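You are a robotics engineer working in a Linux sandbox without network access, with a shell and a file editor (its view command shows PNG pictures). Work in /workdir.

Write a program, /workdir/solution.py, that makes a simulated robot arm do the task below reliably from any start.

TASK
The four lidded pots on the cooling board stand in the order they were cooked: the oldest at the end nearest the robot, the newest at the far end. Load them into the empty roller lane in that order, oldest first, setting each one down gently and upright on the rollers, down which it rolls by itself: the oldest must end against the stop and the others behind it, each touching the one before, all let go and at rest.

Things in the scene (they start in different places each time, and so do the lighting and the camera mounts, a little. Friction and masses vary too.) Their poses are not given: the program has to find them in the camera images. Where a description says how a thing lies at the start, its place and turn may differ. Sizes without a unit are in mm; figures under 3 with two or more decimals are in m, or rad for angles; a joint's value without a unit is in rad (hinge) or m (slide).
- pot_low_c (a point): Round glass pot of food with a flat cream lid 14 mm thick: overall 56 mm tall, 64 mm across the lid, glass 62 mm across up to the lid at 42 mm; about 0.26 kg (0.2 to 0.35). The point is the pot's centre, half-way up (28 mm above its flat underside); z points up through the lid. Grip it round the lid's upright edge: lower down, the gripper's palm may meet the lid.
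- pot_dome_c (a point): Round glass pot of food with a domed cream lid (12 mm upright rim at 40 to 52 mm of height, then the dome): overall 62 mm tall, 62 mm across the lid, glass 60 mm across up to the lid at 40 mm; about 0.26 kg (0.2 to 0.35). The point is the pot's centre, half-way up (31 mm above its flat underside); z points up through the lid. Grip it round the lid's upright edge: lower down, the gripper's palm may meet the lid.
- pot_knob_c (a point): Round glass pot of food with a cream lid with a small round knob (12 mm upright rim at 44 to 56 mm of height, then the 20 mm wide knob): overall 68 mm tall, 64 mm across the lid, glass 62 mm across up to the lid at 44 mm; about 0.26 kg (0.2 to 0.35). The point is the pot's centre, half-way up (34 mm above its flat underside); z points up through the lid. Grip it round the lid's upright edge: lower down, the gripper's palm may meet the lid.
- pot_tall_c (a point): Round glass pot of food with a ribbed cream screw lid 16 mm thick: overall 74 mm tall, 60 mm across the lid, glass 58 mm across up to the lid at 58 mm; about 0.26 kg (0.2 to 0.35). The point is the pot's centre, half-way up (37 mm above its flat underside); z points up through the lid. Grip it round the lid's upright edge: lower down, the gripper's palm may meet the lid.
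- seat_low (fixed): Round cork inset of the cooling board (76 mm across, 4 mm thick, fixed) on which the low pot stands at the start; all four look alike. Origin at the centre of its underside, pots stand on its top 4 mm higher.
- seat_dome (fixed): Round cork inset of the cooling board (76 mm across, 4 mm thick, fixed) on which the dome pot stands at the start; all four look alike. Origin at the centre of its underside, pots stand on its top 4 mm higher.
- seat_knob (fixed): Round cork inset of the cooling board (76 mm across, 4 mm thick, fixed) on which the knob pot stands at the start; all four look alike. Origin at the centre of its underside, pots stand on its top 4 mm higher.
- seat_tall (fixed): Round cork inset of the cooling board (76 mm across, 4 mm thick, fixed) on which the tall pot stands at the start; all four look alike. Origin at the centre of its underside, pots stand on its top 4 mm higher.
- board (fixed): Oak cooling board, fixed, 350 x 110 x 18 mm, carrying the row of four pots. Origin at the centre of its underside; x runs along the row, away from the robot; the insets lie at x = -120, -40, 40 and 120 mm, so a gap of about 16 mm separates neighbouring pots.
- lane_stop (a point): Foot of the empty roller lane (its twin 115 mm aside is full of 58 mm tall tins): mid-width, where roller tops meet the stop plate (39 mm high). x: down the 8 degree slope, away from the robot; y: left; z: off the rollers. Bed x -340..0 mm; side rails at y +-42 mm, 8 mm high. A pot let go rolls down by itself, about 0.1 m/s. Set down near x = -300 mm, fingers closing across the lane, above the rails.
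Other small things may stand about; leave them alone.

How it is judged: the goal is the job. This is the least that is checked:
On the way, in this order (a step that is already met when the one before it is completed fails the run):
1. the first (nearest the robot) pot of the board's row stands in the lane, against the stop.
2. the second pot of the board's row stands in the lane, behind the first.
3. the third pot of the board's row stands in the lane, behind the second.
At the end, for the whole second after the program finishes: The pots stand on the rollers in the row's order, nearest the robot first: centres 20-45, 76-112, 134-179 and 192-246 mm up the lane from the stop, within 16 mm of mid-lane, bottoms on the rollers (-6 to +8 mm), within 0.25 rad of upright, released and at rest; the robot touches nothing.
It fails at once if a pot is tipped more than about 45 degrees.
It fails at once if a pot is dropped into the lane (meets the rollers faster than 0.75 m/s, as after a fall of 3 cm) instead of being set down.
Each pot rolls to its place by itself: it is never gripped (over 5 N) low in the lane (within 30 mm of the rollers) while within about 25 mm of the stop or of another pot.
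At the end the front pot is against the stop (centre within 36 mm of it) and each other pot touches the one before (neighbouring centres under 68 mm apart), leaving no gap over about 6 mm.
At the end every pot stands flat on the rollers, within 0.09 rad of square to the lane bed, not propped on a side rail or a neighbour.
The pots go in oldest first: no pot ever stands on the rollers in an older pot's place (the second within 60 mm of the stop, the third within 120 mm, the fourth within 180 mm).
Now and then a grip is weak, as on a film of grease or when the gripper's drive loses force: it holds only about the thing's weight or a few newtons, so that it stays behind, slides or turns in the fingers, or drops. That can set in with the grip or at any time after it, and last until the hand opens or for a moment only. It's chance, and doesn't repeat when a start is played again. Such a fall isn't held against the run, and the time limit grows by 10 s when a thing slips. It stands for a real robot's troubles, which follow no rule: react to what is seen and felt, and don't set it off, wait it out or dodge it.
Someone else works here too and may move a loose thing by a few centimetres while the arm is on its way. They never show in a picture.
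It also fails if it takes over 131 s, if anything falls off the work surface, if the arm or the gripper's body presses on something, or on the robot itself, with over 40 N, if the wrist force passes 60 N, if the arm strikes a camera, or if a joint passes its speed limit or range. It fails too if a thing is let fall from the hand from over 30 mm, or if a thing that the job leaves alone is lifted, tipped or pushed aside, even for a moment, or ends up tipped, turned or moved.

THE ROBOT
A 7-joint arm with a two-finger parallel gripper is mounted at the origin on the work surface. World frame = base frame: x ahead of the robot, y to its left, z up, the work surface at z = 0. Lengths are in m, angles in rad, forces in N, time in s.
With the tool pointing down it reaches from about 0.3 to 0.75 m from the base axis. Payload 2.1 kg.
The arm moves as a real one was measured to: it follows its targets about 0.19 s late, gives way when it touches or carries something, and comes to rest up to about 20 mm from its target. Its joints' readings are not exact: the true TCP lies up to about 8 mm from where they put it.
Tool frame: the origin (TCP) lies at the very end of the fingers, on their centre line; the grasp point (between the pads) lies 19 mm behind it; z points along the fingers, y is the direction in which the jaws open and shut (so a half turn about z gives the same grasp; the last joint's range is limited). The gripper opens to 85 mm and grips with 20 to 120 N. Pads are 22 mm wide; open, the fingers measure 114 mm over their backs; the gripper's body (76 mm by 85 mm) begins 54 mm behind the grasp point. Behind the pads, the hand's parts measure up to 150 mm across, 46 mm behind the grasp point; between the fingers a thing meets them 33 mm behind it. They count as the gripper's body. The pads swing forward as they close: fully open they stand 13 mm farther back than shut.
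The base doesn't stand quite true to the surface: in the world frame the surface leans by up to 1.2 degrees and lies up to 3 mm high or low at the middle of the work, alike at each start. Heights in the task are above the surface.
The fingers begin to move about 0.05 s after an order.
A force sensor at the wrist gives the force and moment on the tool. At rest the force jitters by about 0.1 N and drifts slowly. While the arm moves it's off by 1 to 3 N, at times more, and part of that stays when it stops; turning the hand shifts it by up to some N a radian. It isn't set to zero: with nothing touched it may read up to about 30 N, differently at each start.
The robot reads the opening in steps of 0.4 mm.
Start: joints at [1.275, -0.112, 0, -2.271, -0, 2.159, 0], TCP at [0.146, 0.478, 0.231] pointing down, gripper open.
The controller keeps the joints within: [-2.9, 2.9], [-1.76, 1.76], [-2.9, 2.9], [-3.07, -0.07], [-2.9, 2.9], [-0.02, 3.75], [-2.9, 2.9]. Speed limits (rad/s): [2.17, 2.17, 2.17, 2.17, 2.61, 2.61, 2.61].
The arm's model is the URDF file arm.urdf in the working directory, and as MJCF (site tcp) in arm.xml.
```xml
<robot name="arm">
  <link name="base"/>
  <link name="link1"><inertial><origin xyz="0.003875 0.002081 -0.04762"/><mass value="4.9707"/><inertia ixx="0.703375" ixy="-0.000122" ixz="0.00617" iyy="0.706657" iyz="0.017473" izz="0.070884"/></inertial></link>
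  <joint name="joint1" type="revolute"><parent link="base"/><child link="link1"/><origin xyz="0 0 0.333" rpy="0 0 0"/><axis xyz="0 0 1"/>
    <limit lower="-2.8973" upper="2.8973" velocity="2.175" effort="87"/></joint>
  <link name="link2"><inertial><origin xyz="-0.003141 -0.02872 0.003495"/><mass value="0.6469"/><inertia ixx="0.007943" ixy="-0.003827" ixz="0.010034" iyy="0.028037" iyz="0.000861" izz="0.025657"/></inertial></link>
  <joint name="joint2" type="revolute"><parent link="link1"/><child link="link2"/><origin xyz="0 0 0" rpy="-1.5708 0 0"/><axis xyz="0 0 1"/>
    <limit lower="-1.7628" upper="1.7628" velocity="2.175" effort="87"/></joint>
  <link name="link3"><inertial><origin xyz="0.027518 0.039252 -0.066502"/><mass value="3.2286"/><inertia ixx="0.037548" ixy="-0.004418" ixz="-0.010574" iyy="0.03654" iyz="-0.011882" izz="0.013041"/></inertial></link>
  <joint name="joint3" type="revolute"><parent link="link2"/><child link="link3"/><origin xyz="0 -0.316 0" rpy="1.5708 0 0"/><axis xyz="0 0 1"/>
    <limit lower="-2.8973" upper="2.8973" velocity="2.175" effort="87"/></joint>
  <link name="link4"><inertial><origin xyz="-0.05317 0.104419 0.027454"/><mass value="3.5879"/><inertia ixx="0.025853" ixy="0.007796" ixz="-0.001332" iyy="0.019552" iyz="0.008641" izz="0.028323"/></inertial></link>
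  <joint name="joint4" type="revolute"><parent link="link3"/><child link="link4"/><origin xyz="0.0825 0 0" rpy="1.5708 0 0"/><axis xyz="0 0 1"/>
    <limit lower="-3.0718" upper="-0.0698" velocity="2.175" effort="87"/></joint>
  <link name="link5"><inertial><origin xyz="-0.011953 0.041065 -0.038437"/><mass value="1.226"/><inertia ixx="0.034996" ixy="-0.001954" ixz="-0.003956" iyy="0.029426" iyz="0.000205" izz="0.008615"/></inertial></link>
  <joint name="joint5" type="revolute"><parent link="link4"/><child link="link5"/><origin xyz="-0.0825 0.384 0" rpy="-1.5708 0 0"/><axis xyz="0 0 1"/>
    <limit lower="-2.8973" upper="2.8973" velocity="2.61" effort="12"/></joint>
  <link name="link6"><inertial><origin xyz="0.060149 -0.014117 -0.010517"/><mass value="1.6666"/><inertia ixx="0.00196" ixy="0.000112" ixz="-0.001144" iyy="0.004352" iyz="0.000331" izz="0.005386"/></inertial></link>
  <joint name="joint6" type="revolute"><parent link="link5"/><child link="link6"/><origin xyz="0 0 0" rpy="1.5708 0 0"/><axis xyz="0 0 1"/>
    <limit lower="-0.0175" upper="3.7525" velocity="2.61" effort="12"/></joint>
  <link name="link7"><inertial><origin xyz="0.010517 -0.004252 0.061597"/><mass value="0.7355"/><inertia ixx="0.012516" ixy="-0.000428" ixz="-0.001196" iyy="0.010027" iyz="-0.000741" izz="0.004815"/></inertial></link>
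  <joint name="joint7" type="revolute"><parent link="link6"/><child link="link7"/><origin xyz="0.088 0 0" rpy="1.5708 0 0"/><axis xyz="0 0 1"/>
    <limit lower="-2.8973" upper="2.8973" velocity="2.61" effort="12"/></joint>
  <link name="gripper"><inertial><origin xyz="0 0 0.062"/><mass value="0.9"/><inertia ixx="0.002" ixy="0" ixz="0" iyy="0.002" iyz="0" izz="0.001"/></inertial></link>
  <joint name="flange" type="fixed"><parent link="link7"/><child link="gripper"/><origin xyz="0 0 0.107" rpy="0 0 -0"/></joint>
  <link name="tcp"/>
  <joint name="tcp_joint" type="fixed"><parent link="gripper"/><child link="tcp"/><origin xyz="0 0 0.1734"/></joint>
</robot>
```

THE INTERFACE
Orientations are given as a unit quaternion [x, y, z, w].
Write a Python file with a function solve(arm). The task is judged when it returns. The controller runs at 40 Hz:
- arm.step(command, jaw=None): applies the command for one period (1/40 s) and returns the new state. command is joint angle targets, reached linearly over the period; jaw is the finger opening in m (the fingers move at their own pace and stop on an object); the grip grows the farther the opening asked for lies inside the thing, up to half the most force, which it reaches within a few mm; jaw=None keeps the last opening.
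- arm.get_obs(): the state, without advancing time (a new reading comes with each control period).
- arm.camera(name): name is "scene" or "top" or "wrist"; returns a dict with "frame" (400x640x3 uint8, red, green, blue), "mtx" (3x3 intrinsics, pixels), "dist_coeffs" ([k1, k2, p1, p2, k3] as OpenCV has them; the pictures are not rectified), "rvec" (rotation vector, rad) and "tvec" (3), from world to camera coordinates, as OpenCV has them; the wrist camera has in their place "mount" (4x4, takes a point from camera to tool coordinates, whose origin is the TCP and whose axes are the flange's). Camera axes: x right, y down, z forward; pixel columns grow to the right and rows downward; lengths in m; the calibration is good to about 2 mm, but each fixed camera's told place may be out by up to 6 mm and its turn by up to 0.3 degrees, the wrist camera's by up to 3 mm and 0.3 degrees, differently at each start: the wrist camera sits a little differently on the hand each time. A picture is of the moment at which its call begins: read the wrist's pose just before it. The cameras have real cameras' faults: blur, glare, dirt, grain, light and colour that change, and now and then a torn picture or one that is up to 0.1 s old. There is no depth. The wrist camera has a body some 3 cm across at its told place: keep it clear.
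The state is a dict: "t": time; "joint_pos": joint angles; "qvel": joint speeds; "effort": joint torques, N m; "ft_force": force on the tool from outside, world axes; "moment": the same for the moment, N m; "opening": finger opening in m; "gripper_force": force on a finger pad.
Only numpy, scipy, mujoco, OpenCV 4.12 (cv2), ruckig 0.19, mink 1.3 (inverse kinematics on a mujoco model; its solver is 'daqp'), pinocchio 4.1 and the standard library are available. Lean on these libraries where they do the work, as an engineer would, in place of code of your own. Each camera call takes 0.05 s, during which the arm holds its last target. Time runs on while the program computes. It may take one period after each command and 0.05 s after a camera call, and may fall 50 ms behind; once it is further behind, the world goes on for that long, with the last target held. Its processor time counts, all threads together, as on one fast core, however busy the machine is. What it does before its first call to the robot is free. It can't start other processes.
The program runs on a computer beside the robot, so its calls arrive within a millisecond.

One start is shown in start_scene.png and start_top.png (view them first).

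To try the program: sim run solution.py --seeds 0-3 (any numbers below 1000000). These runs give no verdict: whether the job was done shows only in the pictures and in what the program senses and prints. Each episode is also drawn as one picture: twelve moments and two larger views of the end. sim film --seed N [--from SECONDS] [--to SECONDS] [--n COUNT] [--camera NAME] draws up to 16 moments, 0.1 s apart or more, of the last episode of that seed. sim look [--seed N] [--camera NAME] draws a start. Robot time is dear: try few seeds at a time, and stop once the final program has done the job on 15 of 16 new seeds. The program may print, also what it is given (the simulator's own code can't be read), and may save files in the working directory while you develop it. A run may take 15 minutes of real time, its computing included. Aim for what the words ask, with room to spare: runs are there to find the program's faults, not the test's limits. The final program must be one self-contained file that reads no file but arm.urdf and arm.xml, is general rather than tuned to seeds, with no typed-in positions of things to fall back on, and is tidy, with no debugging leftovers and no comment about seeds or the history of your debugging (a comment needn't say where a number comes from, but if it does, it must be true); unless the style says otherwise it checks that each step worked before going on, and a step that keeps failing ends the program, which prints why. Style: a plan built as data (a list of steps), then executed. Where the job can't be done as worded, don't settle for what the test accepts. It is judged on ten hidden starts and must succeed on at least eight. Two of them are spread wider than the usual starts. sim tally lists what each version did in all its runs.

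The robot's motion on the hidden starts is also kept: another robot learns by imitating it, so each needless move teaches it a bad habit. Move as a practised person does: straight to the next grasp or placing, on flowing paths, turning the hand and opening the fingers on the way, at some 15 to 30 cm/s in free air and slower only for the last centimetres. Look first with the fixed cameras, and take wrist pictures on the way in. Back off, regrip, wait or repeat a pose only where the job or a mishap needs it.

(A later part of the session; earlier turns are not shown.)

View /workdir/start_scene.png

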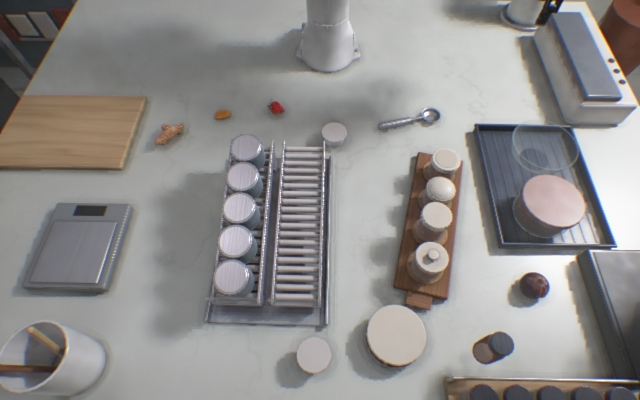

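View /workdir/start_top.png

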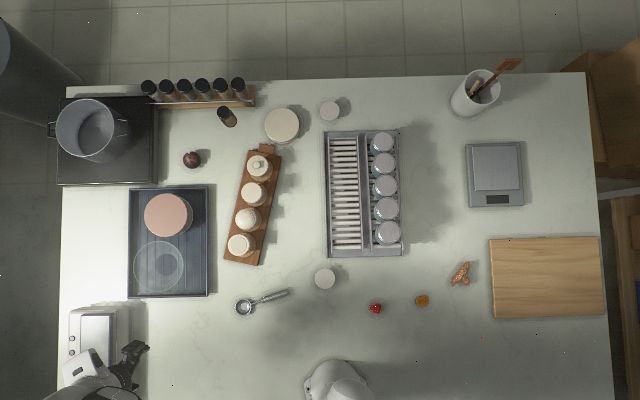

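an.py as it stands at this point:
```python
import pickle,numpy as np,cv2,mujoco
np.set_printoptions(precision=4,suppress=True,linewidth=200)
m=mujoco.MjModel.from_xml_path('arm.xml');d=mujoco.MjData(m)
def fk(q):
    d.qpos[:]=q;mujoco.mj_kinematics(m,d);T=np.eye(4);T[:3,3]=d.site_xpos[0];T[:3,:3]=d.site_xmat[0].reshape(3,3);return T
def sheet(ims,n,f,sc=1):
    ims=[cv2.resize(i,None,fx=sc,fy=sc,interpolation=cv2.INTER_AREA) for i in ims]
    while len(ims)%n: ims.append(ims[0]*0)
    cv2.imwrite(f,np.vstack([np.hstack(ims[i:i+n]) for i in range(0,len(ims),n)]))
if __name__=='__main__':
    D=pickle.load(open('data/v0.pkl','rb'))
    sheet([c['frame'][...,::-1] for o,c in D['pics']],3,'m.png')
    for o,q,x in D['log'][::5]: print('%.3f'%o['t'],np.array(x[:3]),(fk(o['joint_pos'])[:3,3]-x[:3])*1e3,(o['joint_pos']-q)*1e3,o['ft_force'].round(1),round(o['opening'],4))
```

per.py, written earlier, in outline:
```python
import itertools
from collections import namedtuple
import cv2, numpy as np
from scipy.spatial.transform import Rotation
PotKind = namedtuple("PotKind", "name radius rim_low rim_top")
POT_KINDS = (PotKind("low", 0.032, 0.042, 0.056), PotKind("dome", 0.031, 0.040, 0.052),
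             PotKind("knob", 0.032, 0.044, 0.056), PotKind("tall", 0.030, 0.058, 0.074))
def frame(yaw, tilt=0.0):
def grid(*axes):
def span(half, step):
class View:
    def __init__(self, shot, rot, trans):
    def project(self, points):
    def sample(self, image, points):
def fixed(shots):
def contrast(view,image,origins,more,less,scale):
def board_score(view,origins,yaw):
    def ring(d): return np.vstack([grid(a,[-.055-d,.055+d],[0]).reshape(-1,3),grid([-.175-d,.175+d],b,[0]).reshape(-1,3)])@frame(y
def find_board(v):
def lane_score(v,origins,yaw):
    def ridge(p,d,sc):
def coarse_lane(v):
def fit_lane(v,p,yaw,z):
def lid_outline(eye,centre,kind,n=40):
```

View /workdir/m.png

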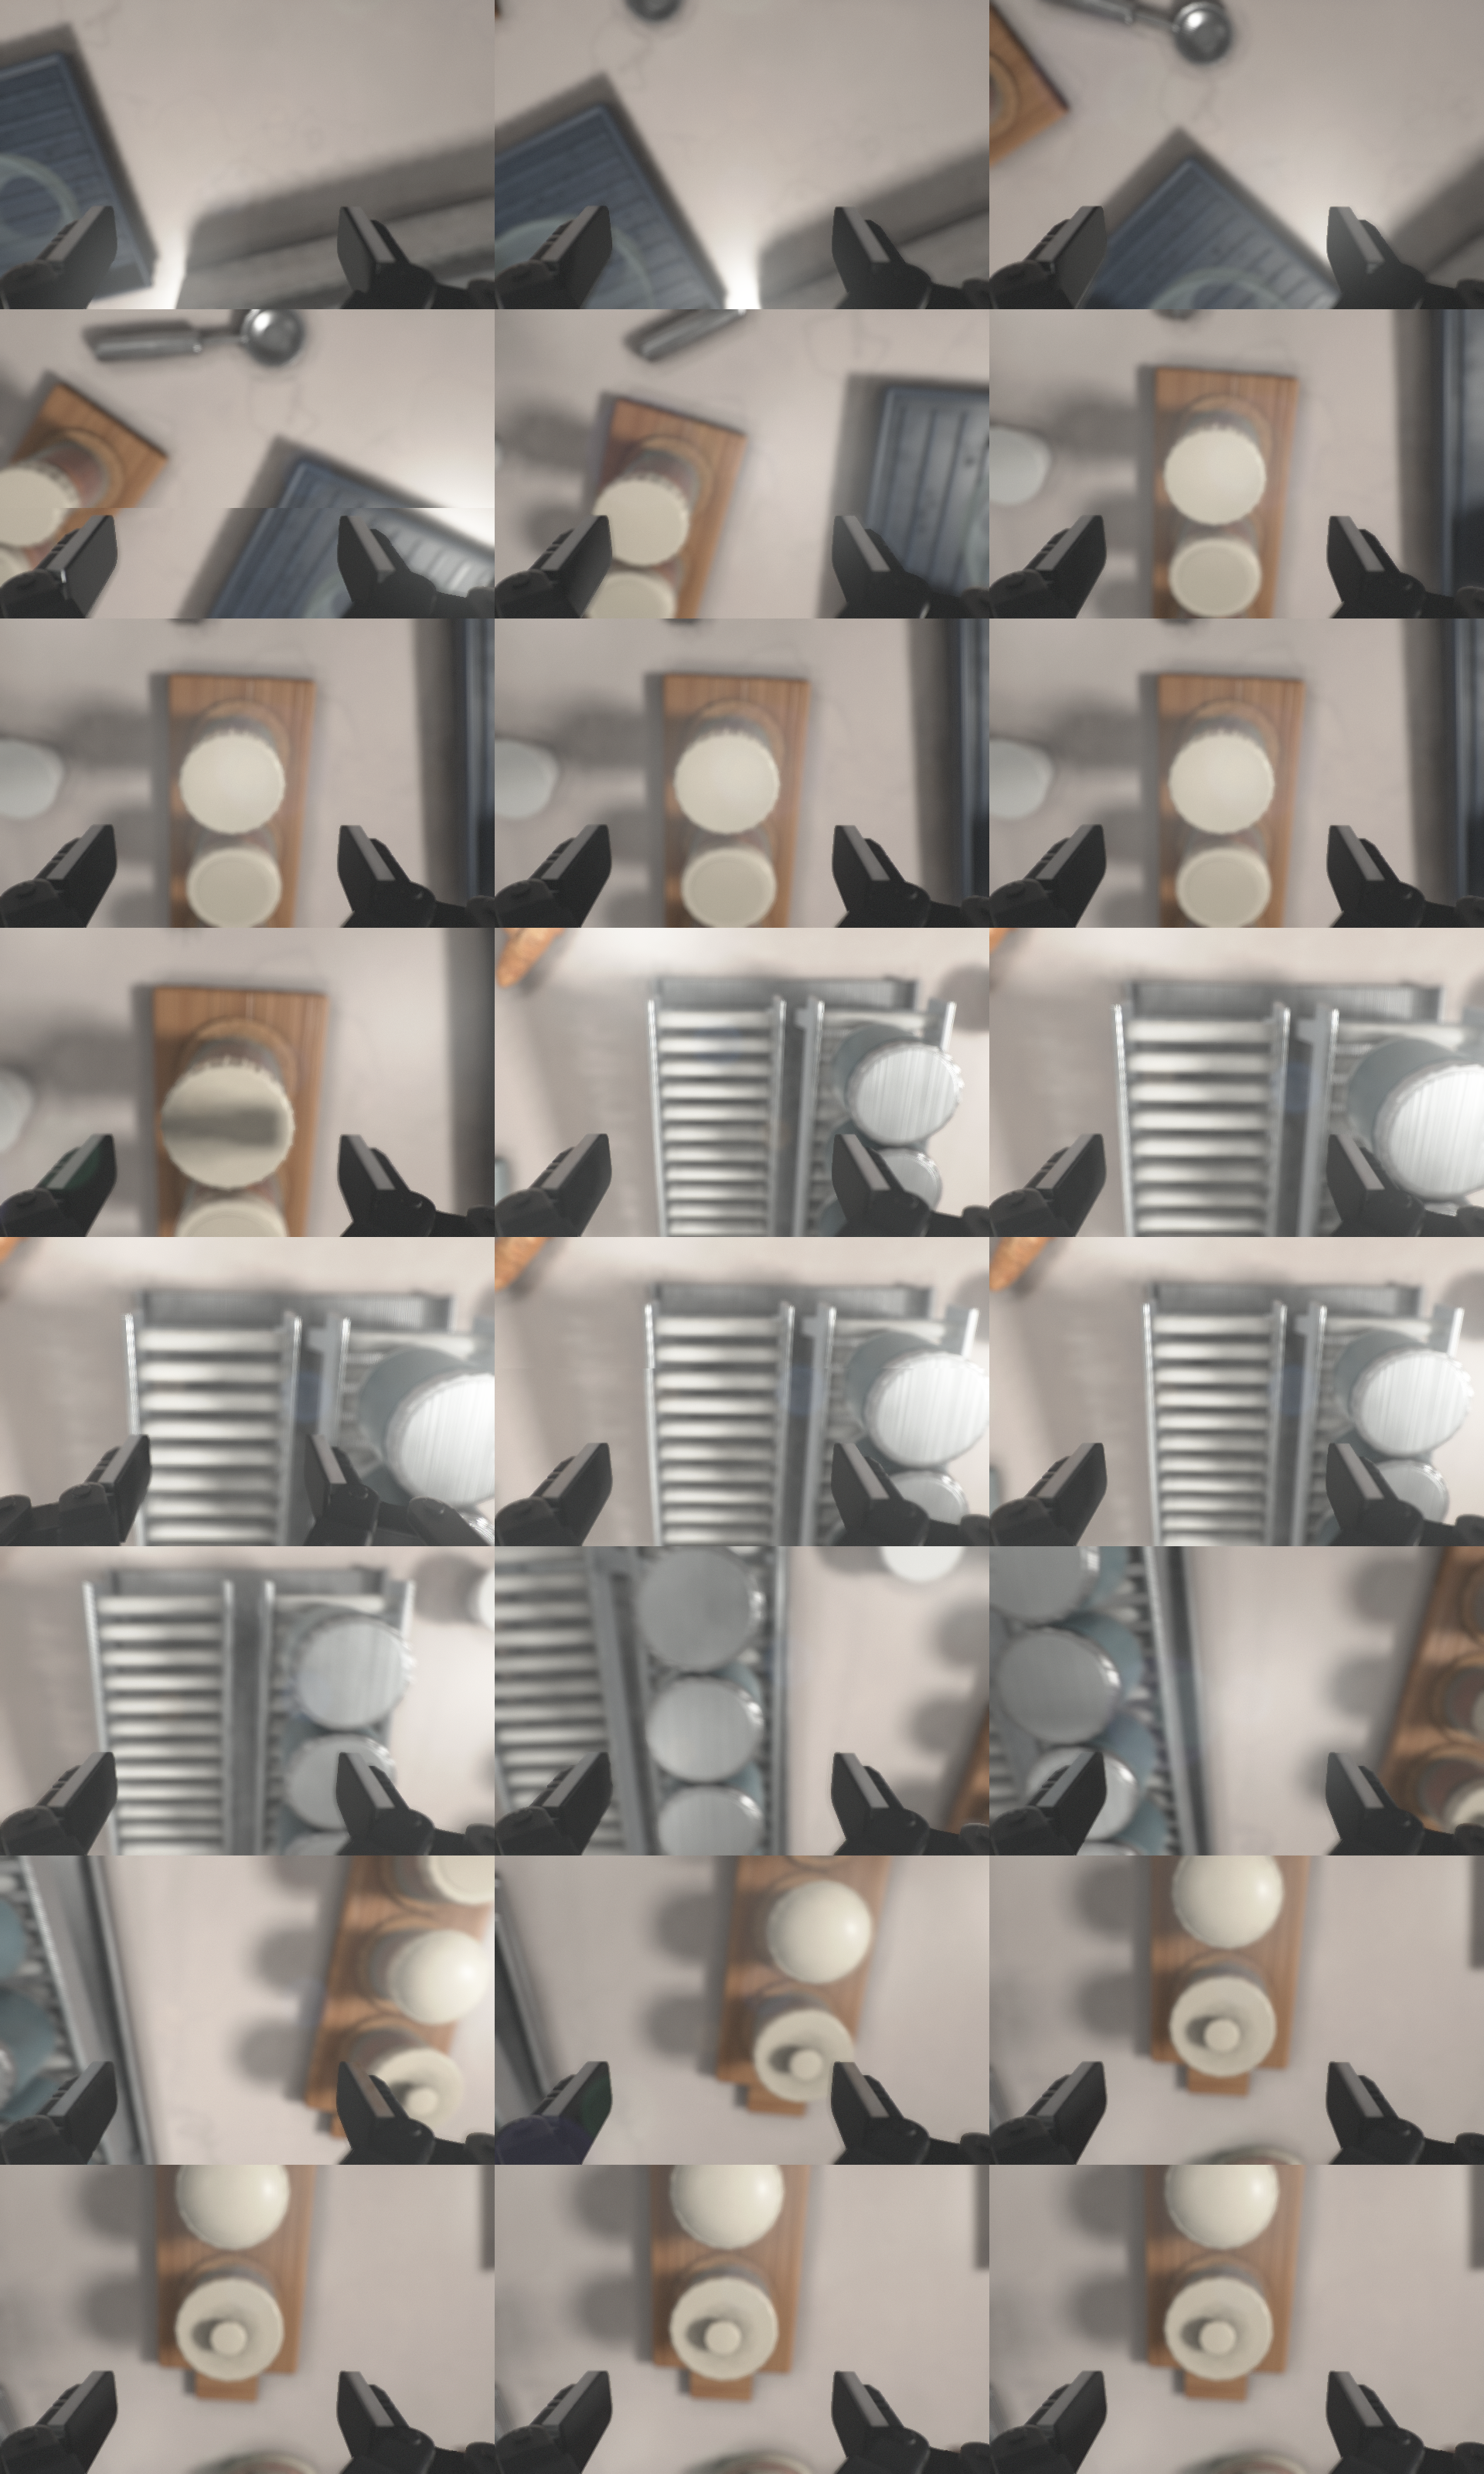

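```bash
cd /workdir; cat > sysid.py <<'E'
from an import *
from scipy.optimize import least_squares
runs=[]
for s in range(3):
    D=pickle.load(open(f'data/v{s}.pkl','rb'))
    t=np.array([o['t'] for o,q,x in D['log']]);U=np.array([q for o,q,x in D['log']]);Q=np.array([o['joint_pos'] for o,q,x in D['log']]);V=np.array([o['qvel'] for o,q,x in D['log']])
    runs.append((t,U,Q,V))
    print(D['l'],np.unique(np.diff(t).round(4)))
for j in (0,1,3,4,5,6):
    def res(p):
        r=[]
        for t,U,Q,V in runs:
            tt=np.sort(np.r_[t,t-.025+1e-6]);uu=np.repeat(U[:,j],2)[:-1];uu=np.r_[U[0,j],uu]
            mv=abs(V[:,j])>.02
            r.append((np.interp(t-p[0],tt,uu)-Q[:,j]-p[1]*V[:,j]-p[2]*np.sign(V[:,j])-p[3]-p[4]*np.gradient(V[:,j],t))[mv])
        return np.concatenate(r)
    f=least_squares(res,[.05,.1,.01,0,0]);print(j,f.x,f.fun.std())
E
python sysid.py
```

View /workdir/pics/film_27_0.png

```text
[ 0.7083 -0.2153  0.04  ] [0.025 0.075]
[ 0.7782 -0.2197  0.04  ] [0.025 0.075]
[ 0.6653 -0.077   0.04  ] [0.025 0.075]
0 [ 0.0649  0.1048  0.0057 -0.0019  0.0088] 0.0025801984166459917
1 [ 0.1231  0.1374  0.0109 -0.0188  0.0077] 0.007965612407864153
3 [ 0.0739  0.1827  0.0093 -0.003   0.0041] 0.008216322791236429
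4 [0.062  0.0691 0.0131 0.001  0.0002] 0.0006552696213442239
5 [ 0.0939  0.0973  0.0202 -0.0092  0.0025] 0.006776403469850444
6 [0.0693 0.1034 0.0187 0.0041 0.0031] 0.008628285923363437
```

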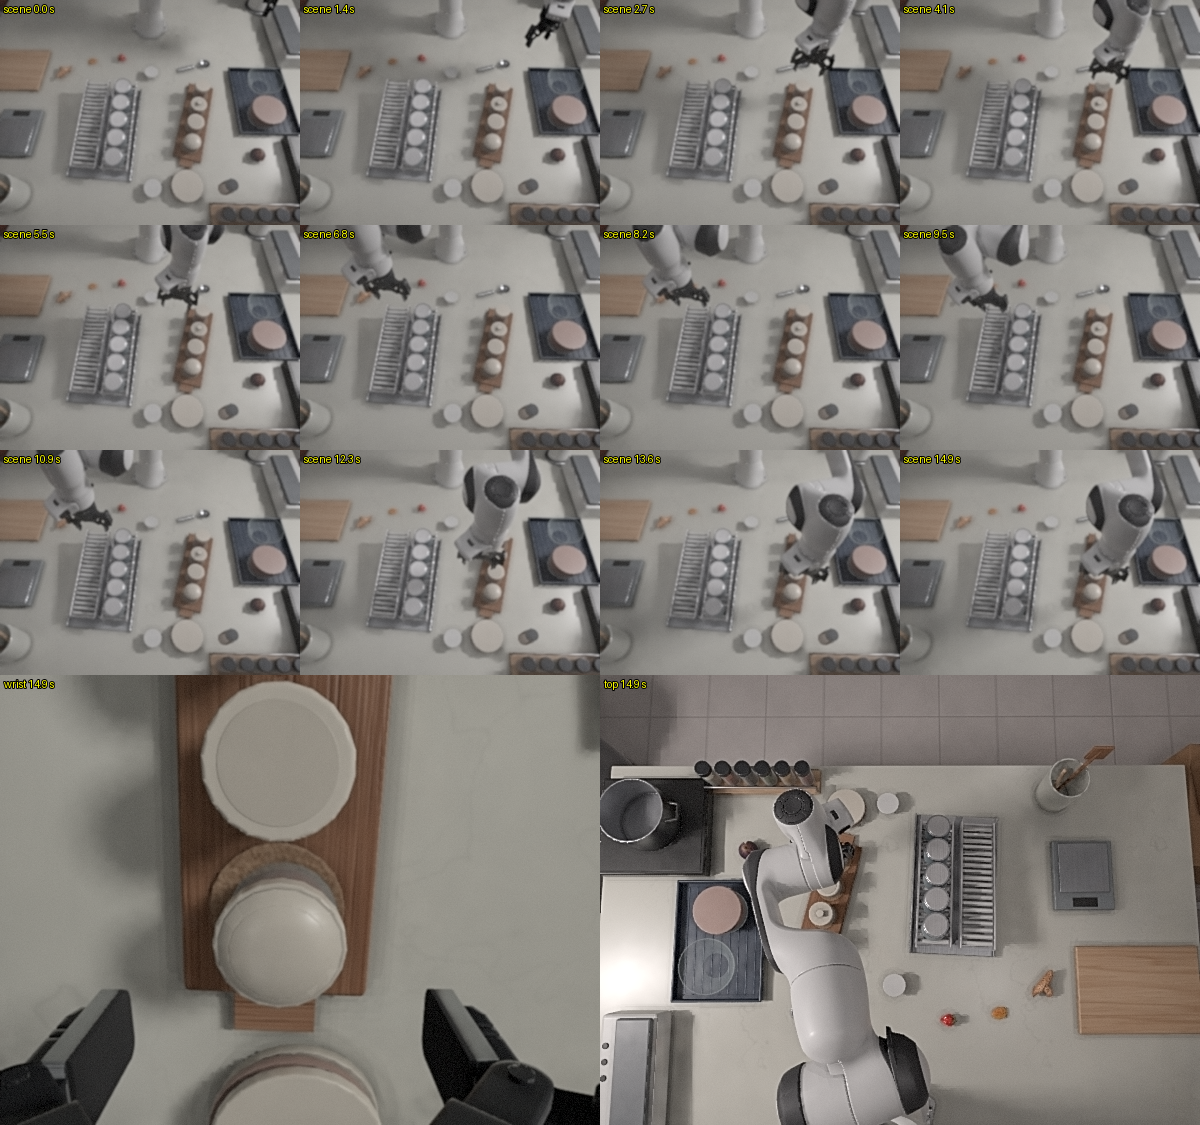

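```bash
cd /workdir; cat > wt.py <<'E'
from an import *
from per import *
import time
GEN=PotKind('g',.031,-.013,0)
def wview(o,c):
    T=np.linalg.inv(fk(o['joint_pos'])@c['mount']);return View(c,T[:3,:3],T[:3,3])
def lid(v,p):
    O=p+grid(span(.039,.003),span(.039,.003),[0]).reshape(-1,3)
    s=lid_score(v,O,GEN,.004);p=O[s.argmax()]
    for r,st,rz,sz,g in((.004,.001,.024,.004,.002),(.001,.00033,.004,.001,.0012)):
        ray=(v.eye-p)/(v.eye-p)[2]
        O=p+grid(span(r,st),span(r,st),span(rz,sz)).reshape(-1,3)@np.array([[1,0,0],[0,1,0],ray])
        rim,out=lid_outline(v.eye,p,GEN,48)
        s=contrast(v,v.light,O,rim-g*out,rim+g*out,.3);p=O[s.argmax()]
    return p,s.max()
ims=[]
for s in range(3):
    D=pickle.load(open(f'data/v{s}.pkl','rb'));print('run',s,D['b'],D['l'])
    for o,c in D['pics']:
        v=wview(o,c);im=c['frame'][...,::-1].copy();use=0
        for x in(-.12,.12):
            p=D['b']+frame(D['by'])[:,0]*x+[0,0,.06];u=v.project(p[None])
            if 100<u[0]<540 and 60<u[1]<330:
                t=time.time();q,sc=lid(v,p);print(x,'%.2f'%o['t'],fk(o['joint_pos'])[:3,3],q,'%.2f %.3f'%(sc,time.time()-t));use=1
                for a in np.stack(v.project(q+lid_outline(v.eye,q,GEN)[0]),-1):cv2.circle(im,tuple(a.round().astype(int)),1,(0,0,255),-1)
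        R=frame(D['ly'],SLOPE);p=D['l']-R[:,0]*.3;u=v.project(p[None])
        if 100<u[0]<540 and 0<u[1]<330:
            p=D['l'];use=1
            for rx,sx,ry,sy,rz,sz in((.009,.003,.015,.003,.024,.004),(.002,.001,.002,.0005,.004,.001)):
                O=p+grid(span(rx,sx),span(ry,sy),span(rz,sz)).reshape(-1,3)@R.T
                sc=lane_score(v,O,D['ly']);p=O[sc.argmax()]
            print('lane %.2f'%o['t'],fk(o['joint_pos'])[:3,3],p,sc.max())
            P=np.vstack([grid(-(np.arange(19)+.5)*PITCH,[0],[-.004]).reshape(-1,3),grid(np.linspace(-.34,0,35),[-RAIL_Y,RAIL_Y],[RAIL_Z]).reshape(-1,3)])@R.T+p
            for a in np.stack(v.project(P),-1):cv2.circle(im,tuple(a.round().astype(int)),2,(0,0,255),-1)
        if use:ims.append(im)
sheet(ims[::3],3,'m.png')
E
python wt.py
```

View /workdir/m.png

```text
run 0 [0.4883 0.1896 0.018 ] [ 0.7083 -0.2153  0.04  ]
-0.12 1.85 [0.3282 0.2651 0.1715] [0.3755 0.2087 0.093 ] 0.53 0.007
-0.12 2.20 [0.3656 0.2156 0.1632] [0.3763 0.2084 0.091 ] 0.67 0.006
-0.12 2.55 [0.3691 0.2109 0.1564] [0.3764 0.2083 0.091 ] 0.70 0.006
-0.12 2.90 [0.3691 0.211  0.1565] [0.3764 0.2083 0.091 ] 0.70 0.006
-0.12 3.08 [0.3691 0.211  0.1565] [0.3764 0.2083 0.091 ] 0.69 0.006
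-0.12 4.53 [0.3695 0.211  0.1095] [0.3755 0.2084 0.093 ] 0.76 0.006
lane 7.55 [ 0.4177 -0.2242  0.2024] [ 0.7072 -0.2258  0.0372] 0.6332538
lane 9.07 [ 0.4157 -0.2227  0.1436] [ 0.7073 -0.2238  0.0382] 0.53236014
lane 9.62 [ 0.4157 -0.2227  0.1436] [ 0.7079 -0.2238  0.035 ] 0.47750083
lane 10.38 [ 0.4213 -0.2268  0.1825] [ 0.7071 -0.2259  0.0432] 0.62194073
lane 10.72 [ 0.4215 -0.226   0.1928] [ 0.7076 -0.2248  0.0401] 0.61025214
lane 11.07 [ 0.4414 -0.1828  0.1884] [ 0.7073 -0.2223  0.0382] 0.5054567
0.12 12.47 [0.5667 0.1159 0.1577] [0.6084 0.1578 0.08  ] 0.46 0.006
0.12 12.82 [0.5947 0.1613 0.1474] [0.6072 0.159  0.081 ] 0.74 0.006
0.12 13.18 [0.5998 0.1628 0.1446] [0.6066 0.1592 0.082 ] 0.77 0.005
0.12 13.53 [0.6001 0.1629 0.1449] [0.6066 0.1592 0.082 ] 0.77 0.006
0.12 13.65 [0.6001 0.1629 0.1449] [0.6066 0.1592 0.082 ] 0.77 0.006
run 1 [0.5478 0.2028 0.018 ] [ 0.7782 -0.2197  0.04  ]
-0.12 1.85 [0.3705 0.28   0.1757] [0.44   0.2267 0.097 ] 0.49 0.006
-0.12 2.20 [0.4186 0.232  0.1613] [0.4406 0.2248 0.095 ] 0.80 0.006
-0.12 2.55 [0.427  0.226  0.1546] [0.4407 0.2246 0.095 ] 0.83 0.006
-0.12 2.90 [0.4275 0.2262 0.155 ] [0.4408 0.2246 0.095 ] 0.83 0.006
-0.12 3.10 [0.4275 0.2262 0.155 ] [0.4408 0.2246 0.095 ] 0.83 0.006
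-0.12 4.55 [0.4307 0.2277 0.1088] [0.4405 0.2251 0.095 ] 0.75 0.006
lane 7.55 [ 0.4875 -0.2032  0.2026] [ 0.7786 -0.2312  0.0399] 0.6580137
lane 9.07 [ 0.4857 -0.2025  0.1431] [ 0.779  -0.2303  0.0358] 0.49144253
lane 9.62 [ 0.4858 -0.2025  0.1431] [ 0.7791 -0.2298  0.0358] 0.43742383
lane 10.38 [ 0.4917 -0.2055  0.1827] [ 0.7795 -0.2313  0.0468] 0.5869173
lane 10.72 [ 0.4919 -0.2044  0.1928] [ 0.7784 -0.2312  0.0389] 0.65700746
lane 11.07 [ 0.5087 -0.1615  0.1875] [ 0.7784 -0.2267  0.044 ] 0.5052142
0.12 12.12 [0.5997 0.0637 0.164 ] [0.6869 0.1769 0.051 ] 0.41 0.006
0.12 12.47 [0.6317 0.1368 0.156 ] [0.6765 0.1676 0.074 ] 0.54 0.006
0.12 12.82 [0.6574 0.173  0.1446] [0.6754 0.1684 0.075 ] 0.66 0.006
0.12 13.18 [0.6612 0.1736 0.1441] [0.675  0.1686 0.076 ] 0.68 0.006
0.12 13.53 [0.6613 0.1736 0.1443] [0.6754 0.1684 0.075 ] 0.68 0.006
0.12 13.60 [0.6613 0.1736 0.1443] [0.6754 0.1684 0.075 ] 0.68 0.006
run 2 [0.476  0.2912 0.018 ] [ 0.6653 -0.077   0.04  ]
-0.12 1.52 [0.3075 0.3263 0.1748] [0.3724 0.2666 0.086 ] 0.52 0.006
-0.12 1.87 [0.3529 0.2761 0.1639] [0.3737 0.2644 0.085 ] 0.75 0.006
-0.12 2.22 [0.3574 0.2711 0.1571] [0.3737 0.2643 0.085 ] 0.78 0.006
-0.12 2.57 [0.3574 0.2711 0.1571] [0.373  0.2643 0.086 ] 0.78 0.006
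-0.12 2.74 [0.3574 0.2711 0.1571] [0.3734 0.2643 0.085 ] 0.77 0.006
-0.12 4.19 [0.3566 0.2704 0.1094] [0.372  0.2646 0.085 ] 0.77 0.006
lane 6.99 [ 0.3757 -0.1057  0.2024] [ 0.6707 -0.0936  0.0516] 0.49782357
lane 8.52 [ 0.373  -0.1048  0.1446] [ 0.6722 -0.0934  0.0474] 0.46414232
lane 9.07 [ 0.373  -0.1048  0.1446] [ 0.6723 -0.0844  0.0482] 0.30894423
lane 9.82 [ 0.3796 -0.1075  0.1827] [ 0.6707 -0.0936  0.0516] 0.44621325
lane 10.17 [ 0.3799 -0.1066  0.1928] [ 0.6707 -0.0936  0.0516] 0.45700067
lane 10.52 [ 0.3984 -0.0658  0.1892] [ 0.6635 -0.0838  0.0434] 0.71976113
0.12 11.92 [0.5439 0.2316 0.1602] [0.647  0.2992 0.052 ] 0.39 0.006
0.12 12.27 [0.5813 0.2955 0.1497] [0.6265 0.2903 0.078 ] 0.38 0.006
0.12 12.62 [0.5952 0.3064 0.1418] [0.6226 0.2902 0.083 ] 0.49 0.006
0.12 12.97 [0.5959 0.3068 0.1432] [0.6227 0.2899 0.083 ] 0.51 0.006
0.12 13.19 [0.5959 0.3067 0.1432] [0.6227 0.2899 0.083 ] 0.52 0.006
```

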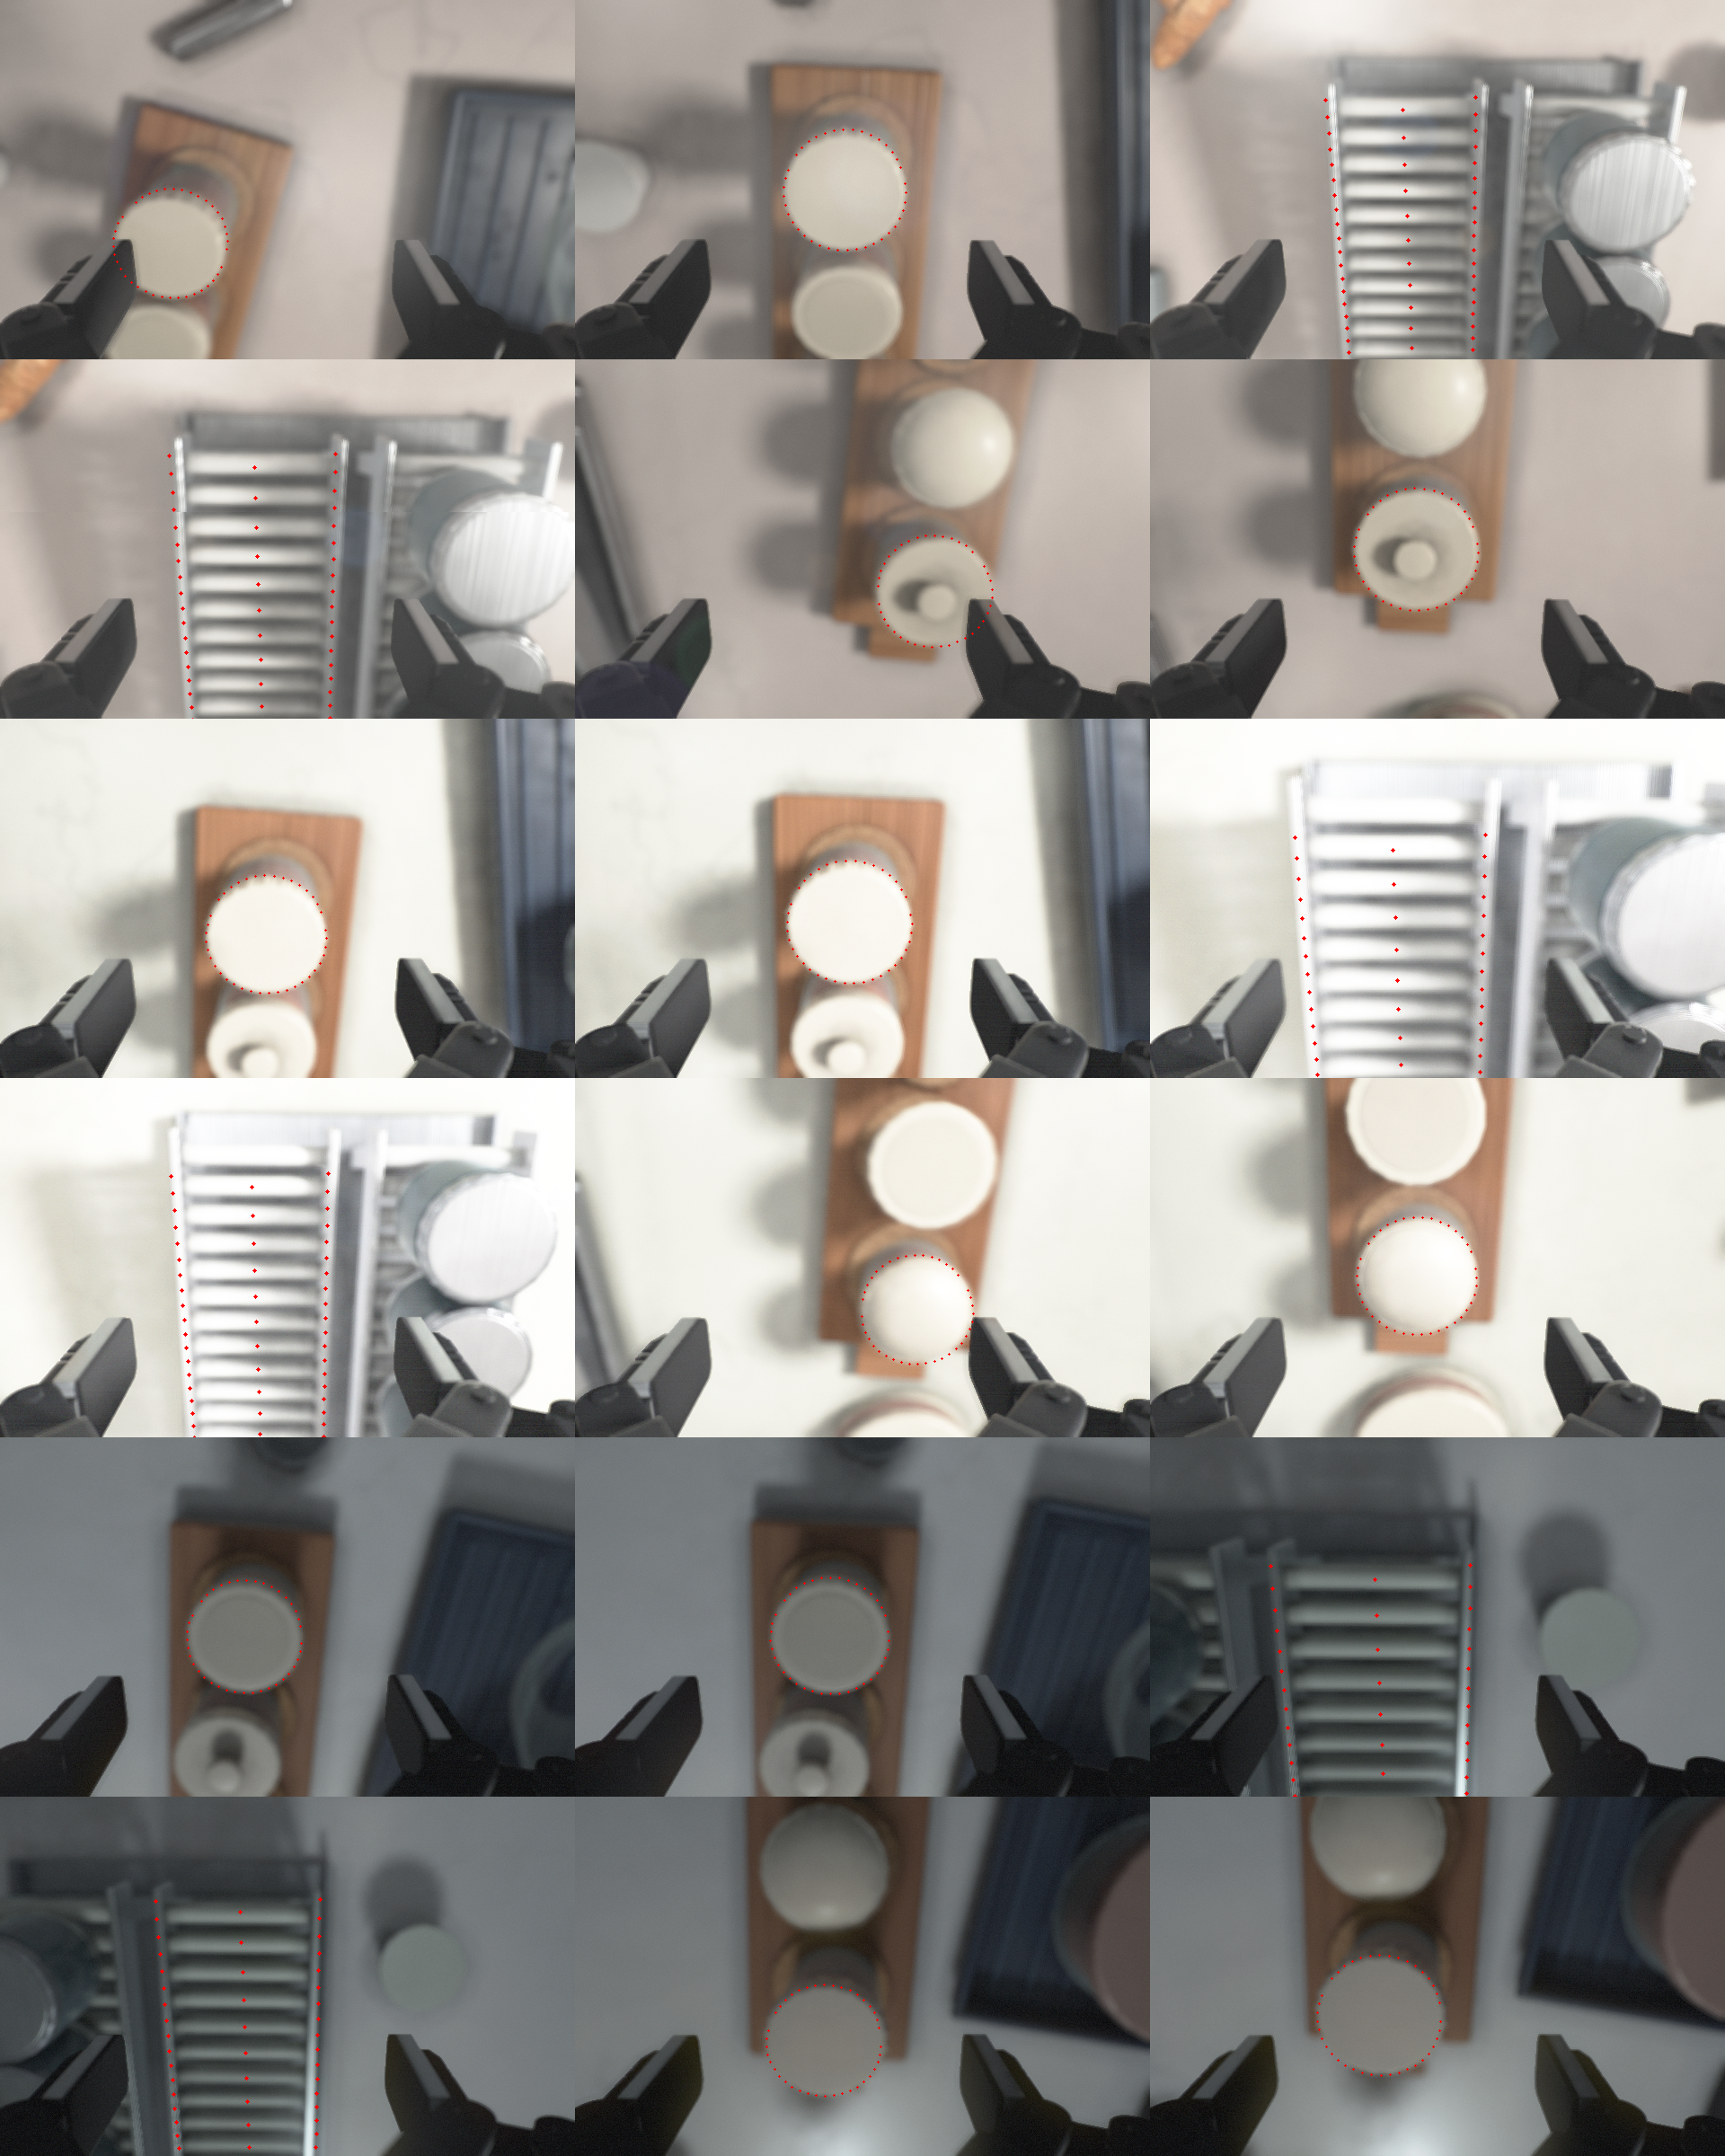

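```bash
cd /workdir; cat > wt2.py <<'E'
from an import *
from per import *
def wview(o,c):
    T=np.linalg.inv(fk(o['joint_pos'])@c['mount']);return View(c,T[:3,:3],T[:3,3])
ims=[]
for s,p in enumerate([[0.7073,-0.2225,0.038],[0.779-.018,-0.228,0.040],[0.6635,-0.087,0.0434]]):
    D=pickle.load(open(f'data/v{s}.pkl','rb'));R=frame(D['ly'],SLOPE)
    k=[i for i,(o,c) in enumerate(D['pics']) if abs(o['opening']-.062)<.002][0]
    for i in(k-2,k-1,k+3):
        v=wview(*D['pics'][i])
        P=grid(np.arange(-.38,-.26,.00025),-span(.085,.00025),[0.008])[:,:,0]@R.T+p
        I=np.nan_to_num(v.sample(v.rgb.astype('f4')[...,1].copy(),P));im=cv2.cvtColor(cv2.normalize(I,None,0,255,cv2.NORM_MINMAX).astype('u1'),cv2.COLOR_GRAY2BGR)
        for y in(-44,0,44):im[::10,340+y*4]=(0,0,255)
        im[160,::10]=(0,255,0)
        ims.append(im)
sheet(ims,3,'m.png')
E
python wt2.py
```

View /workdir/m.png

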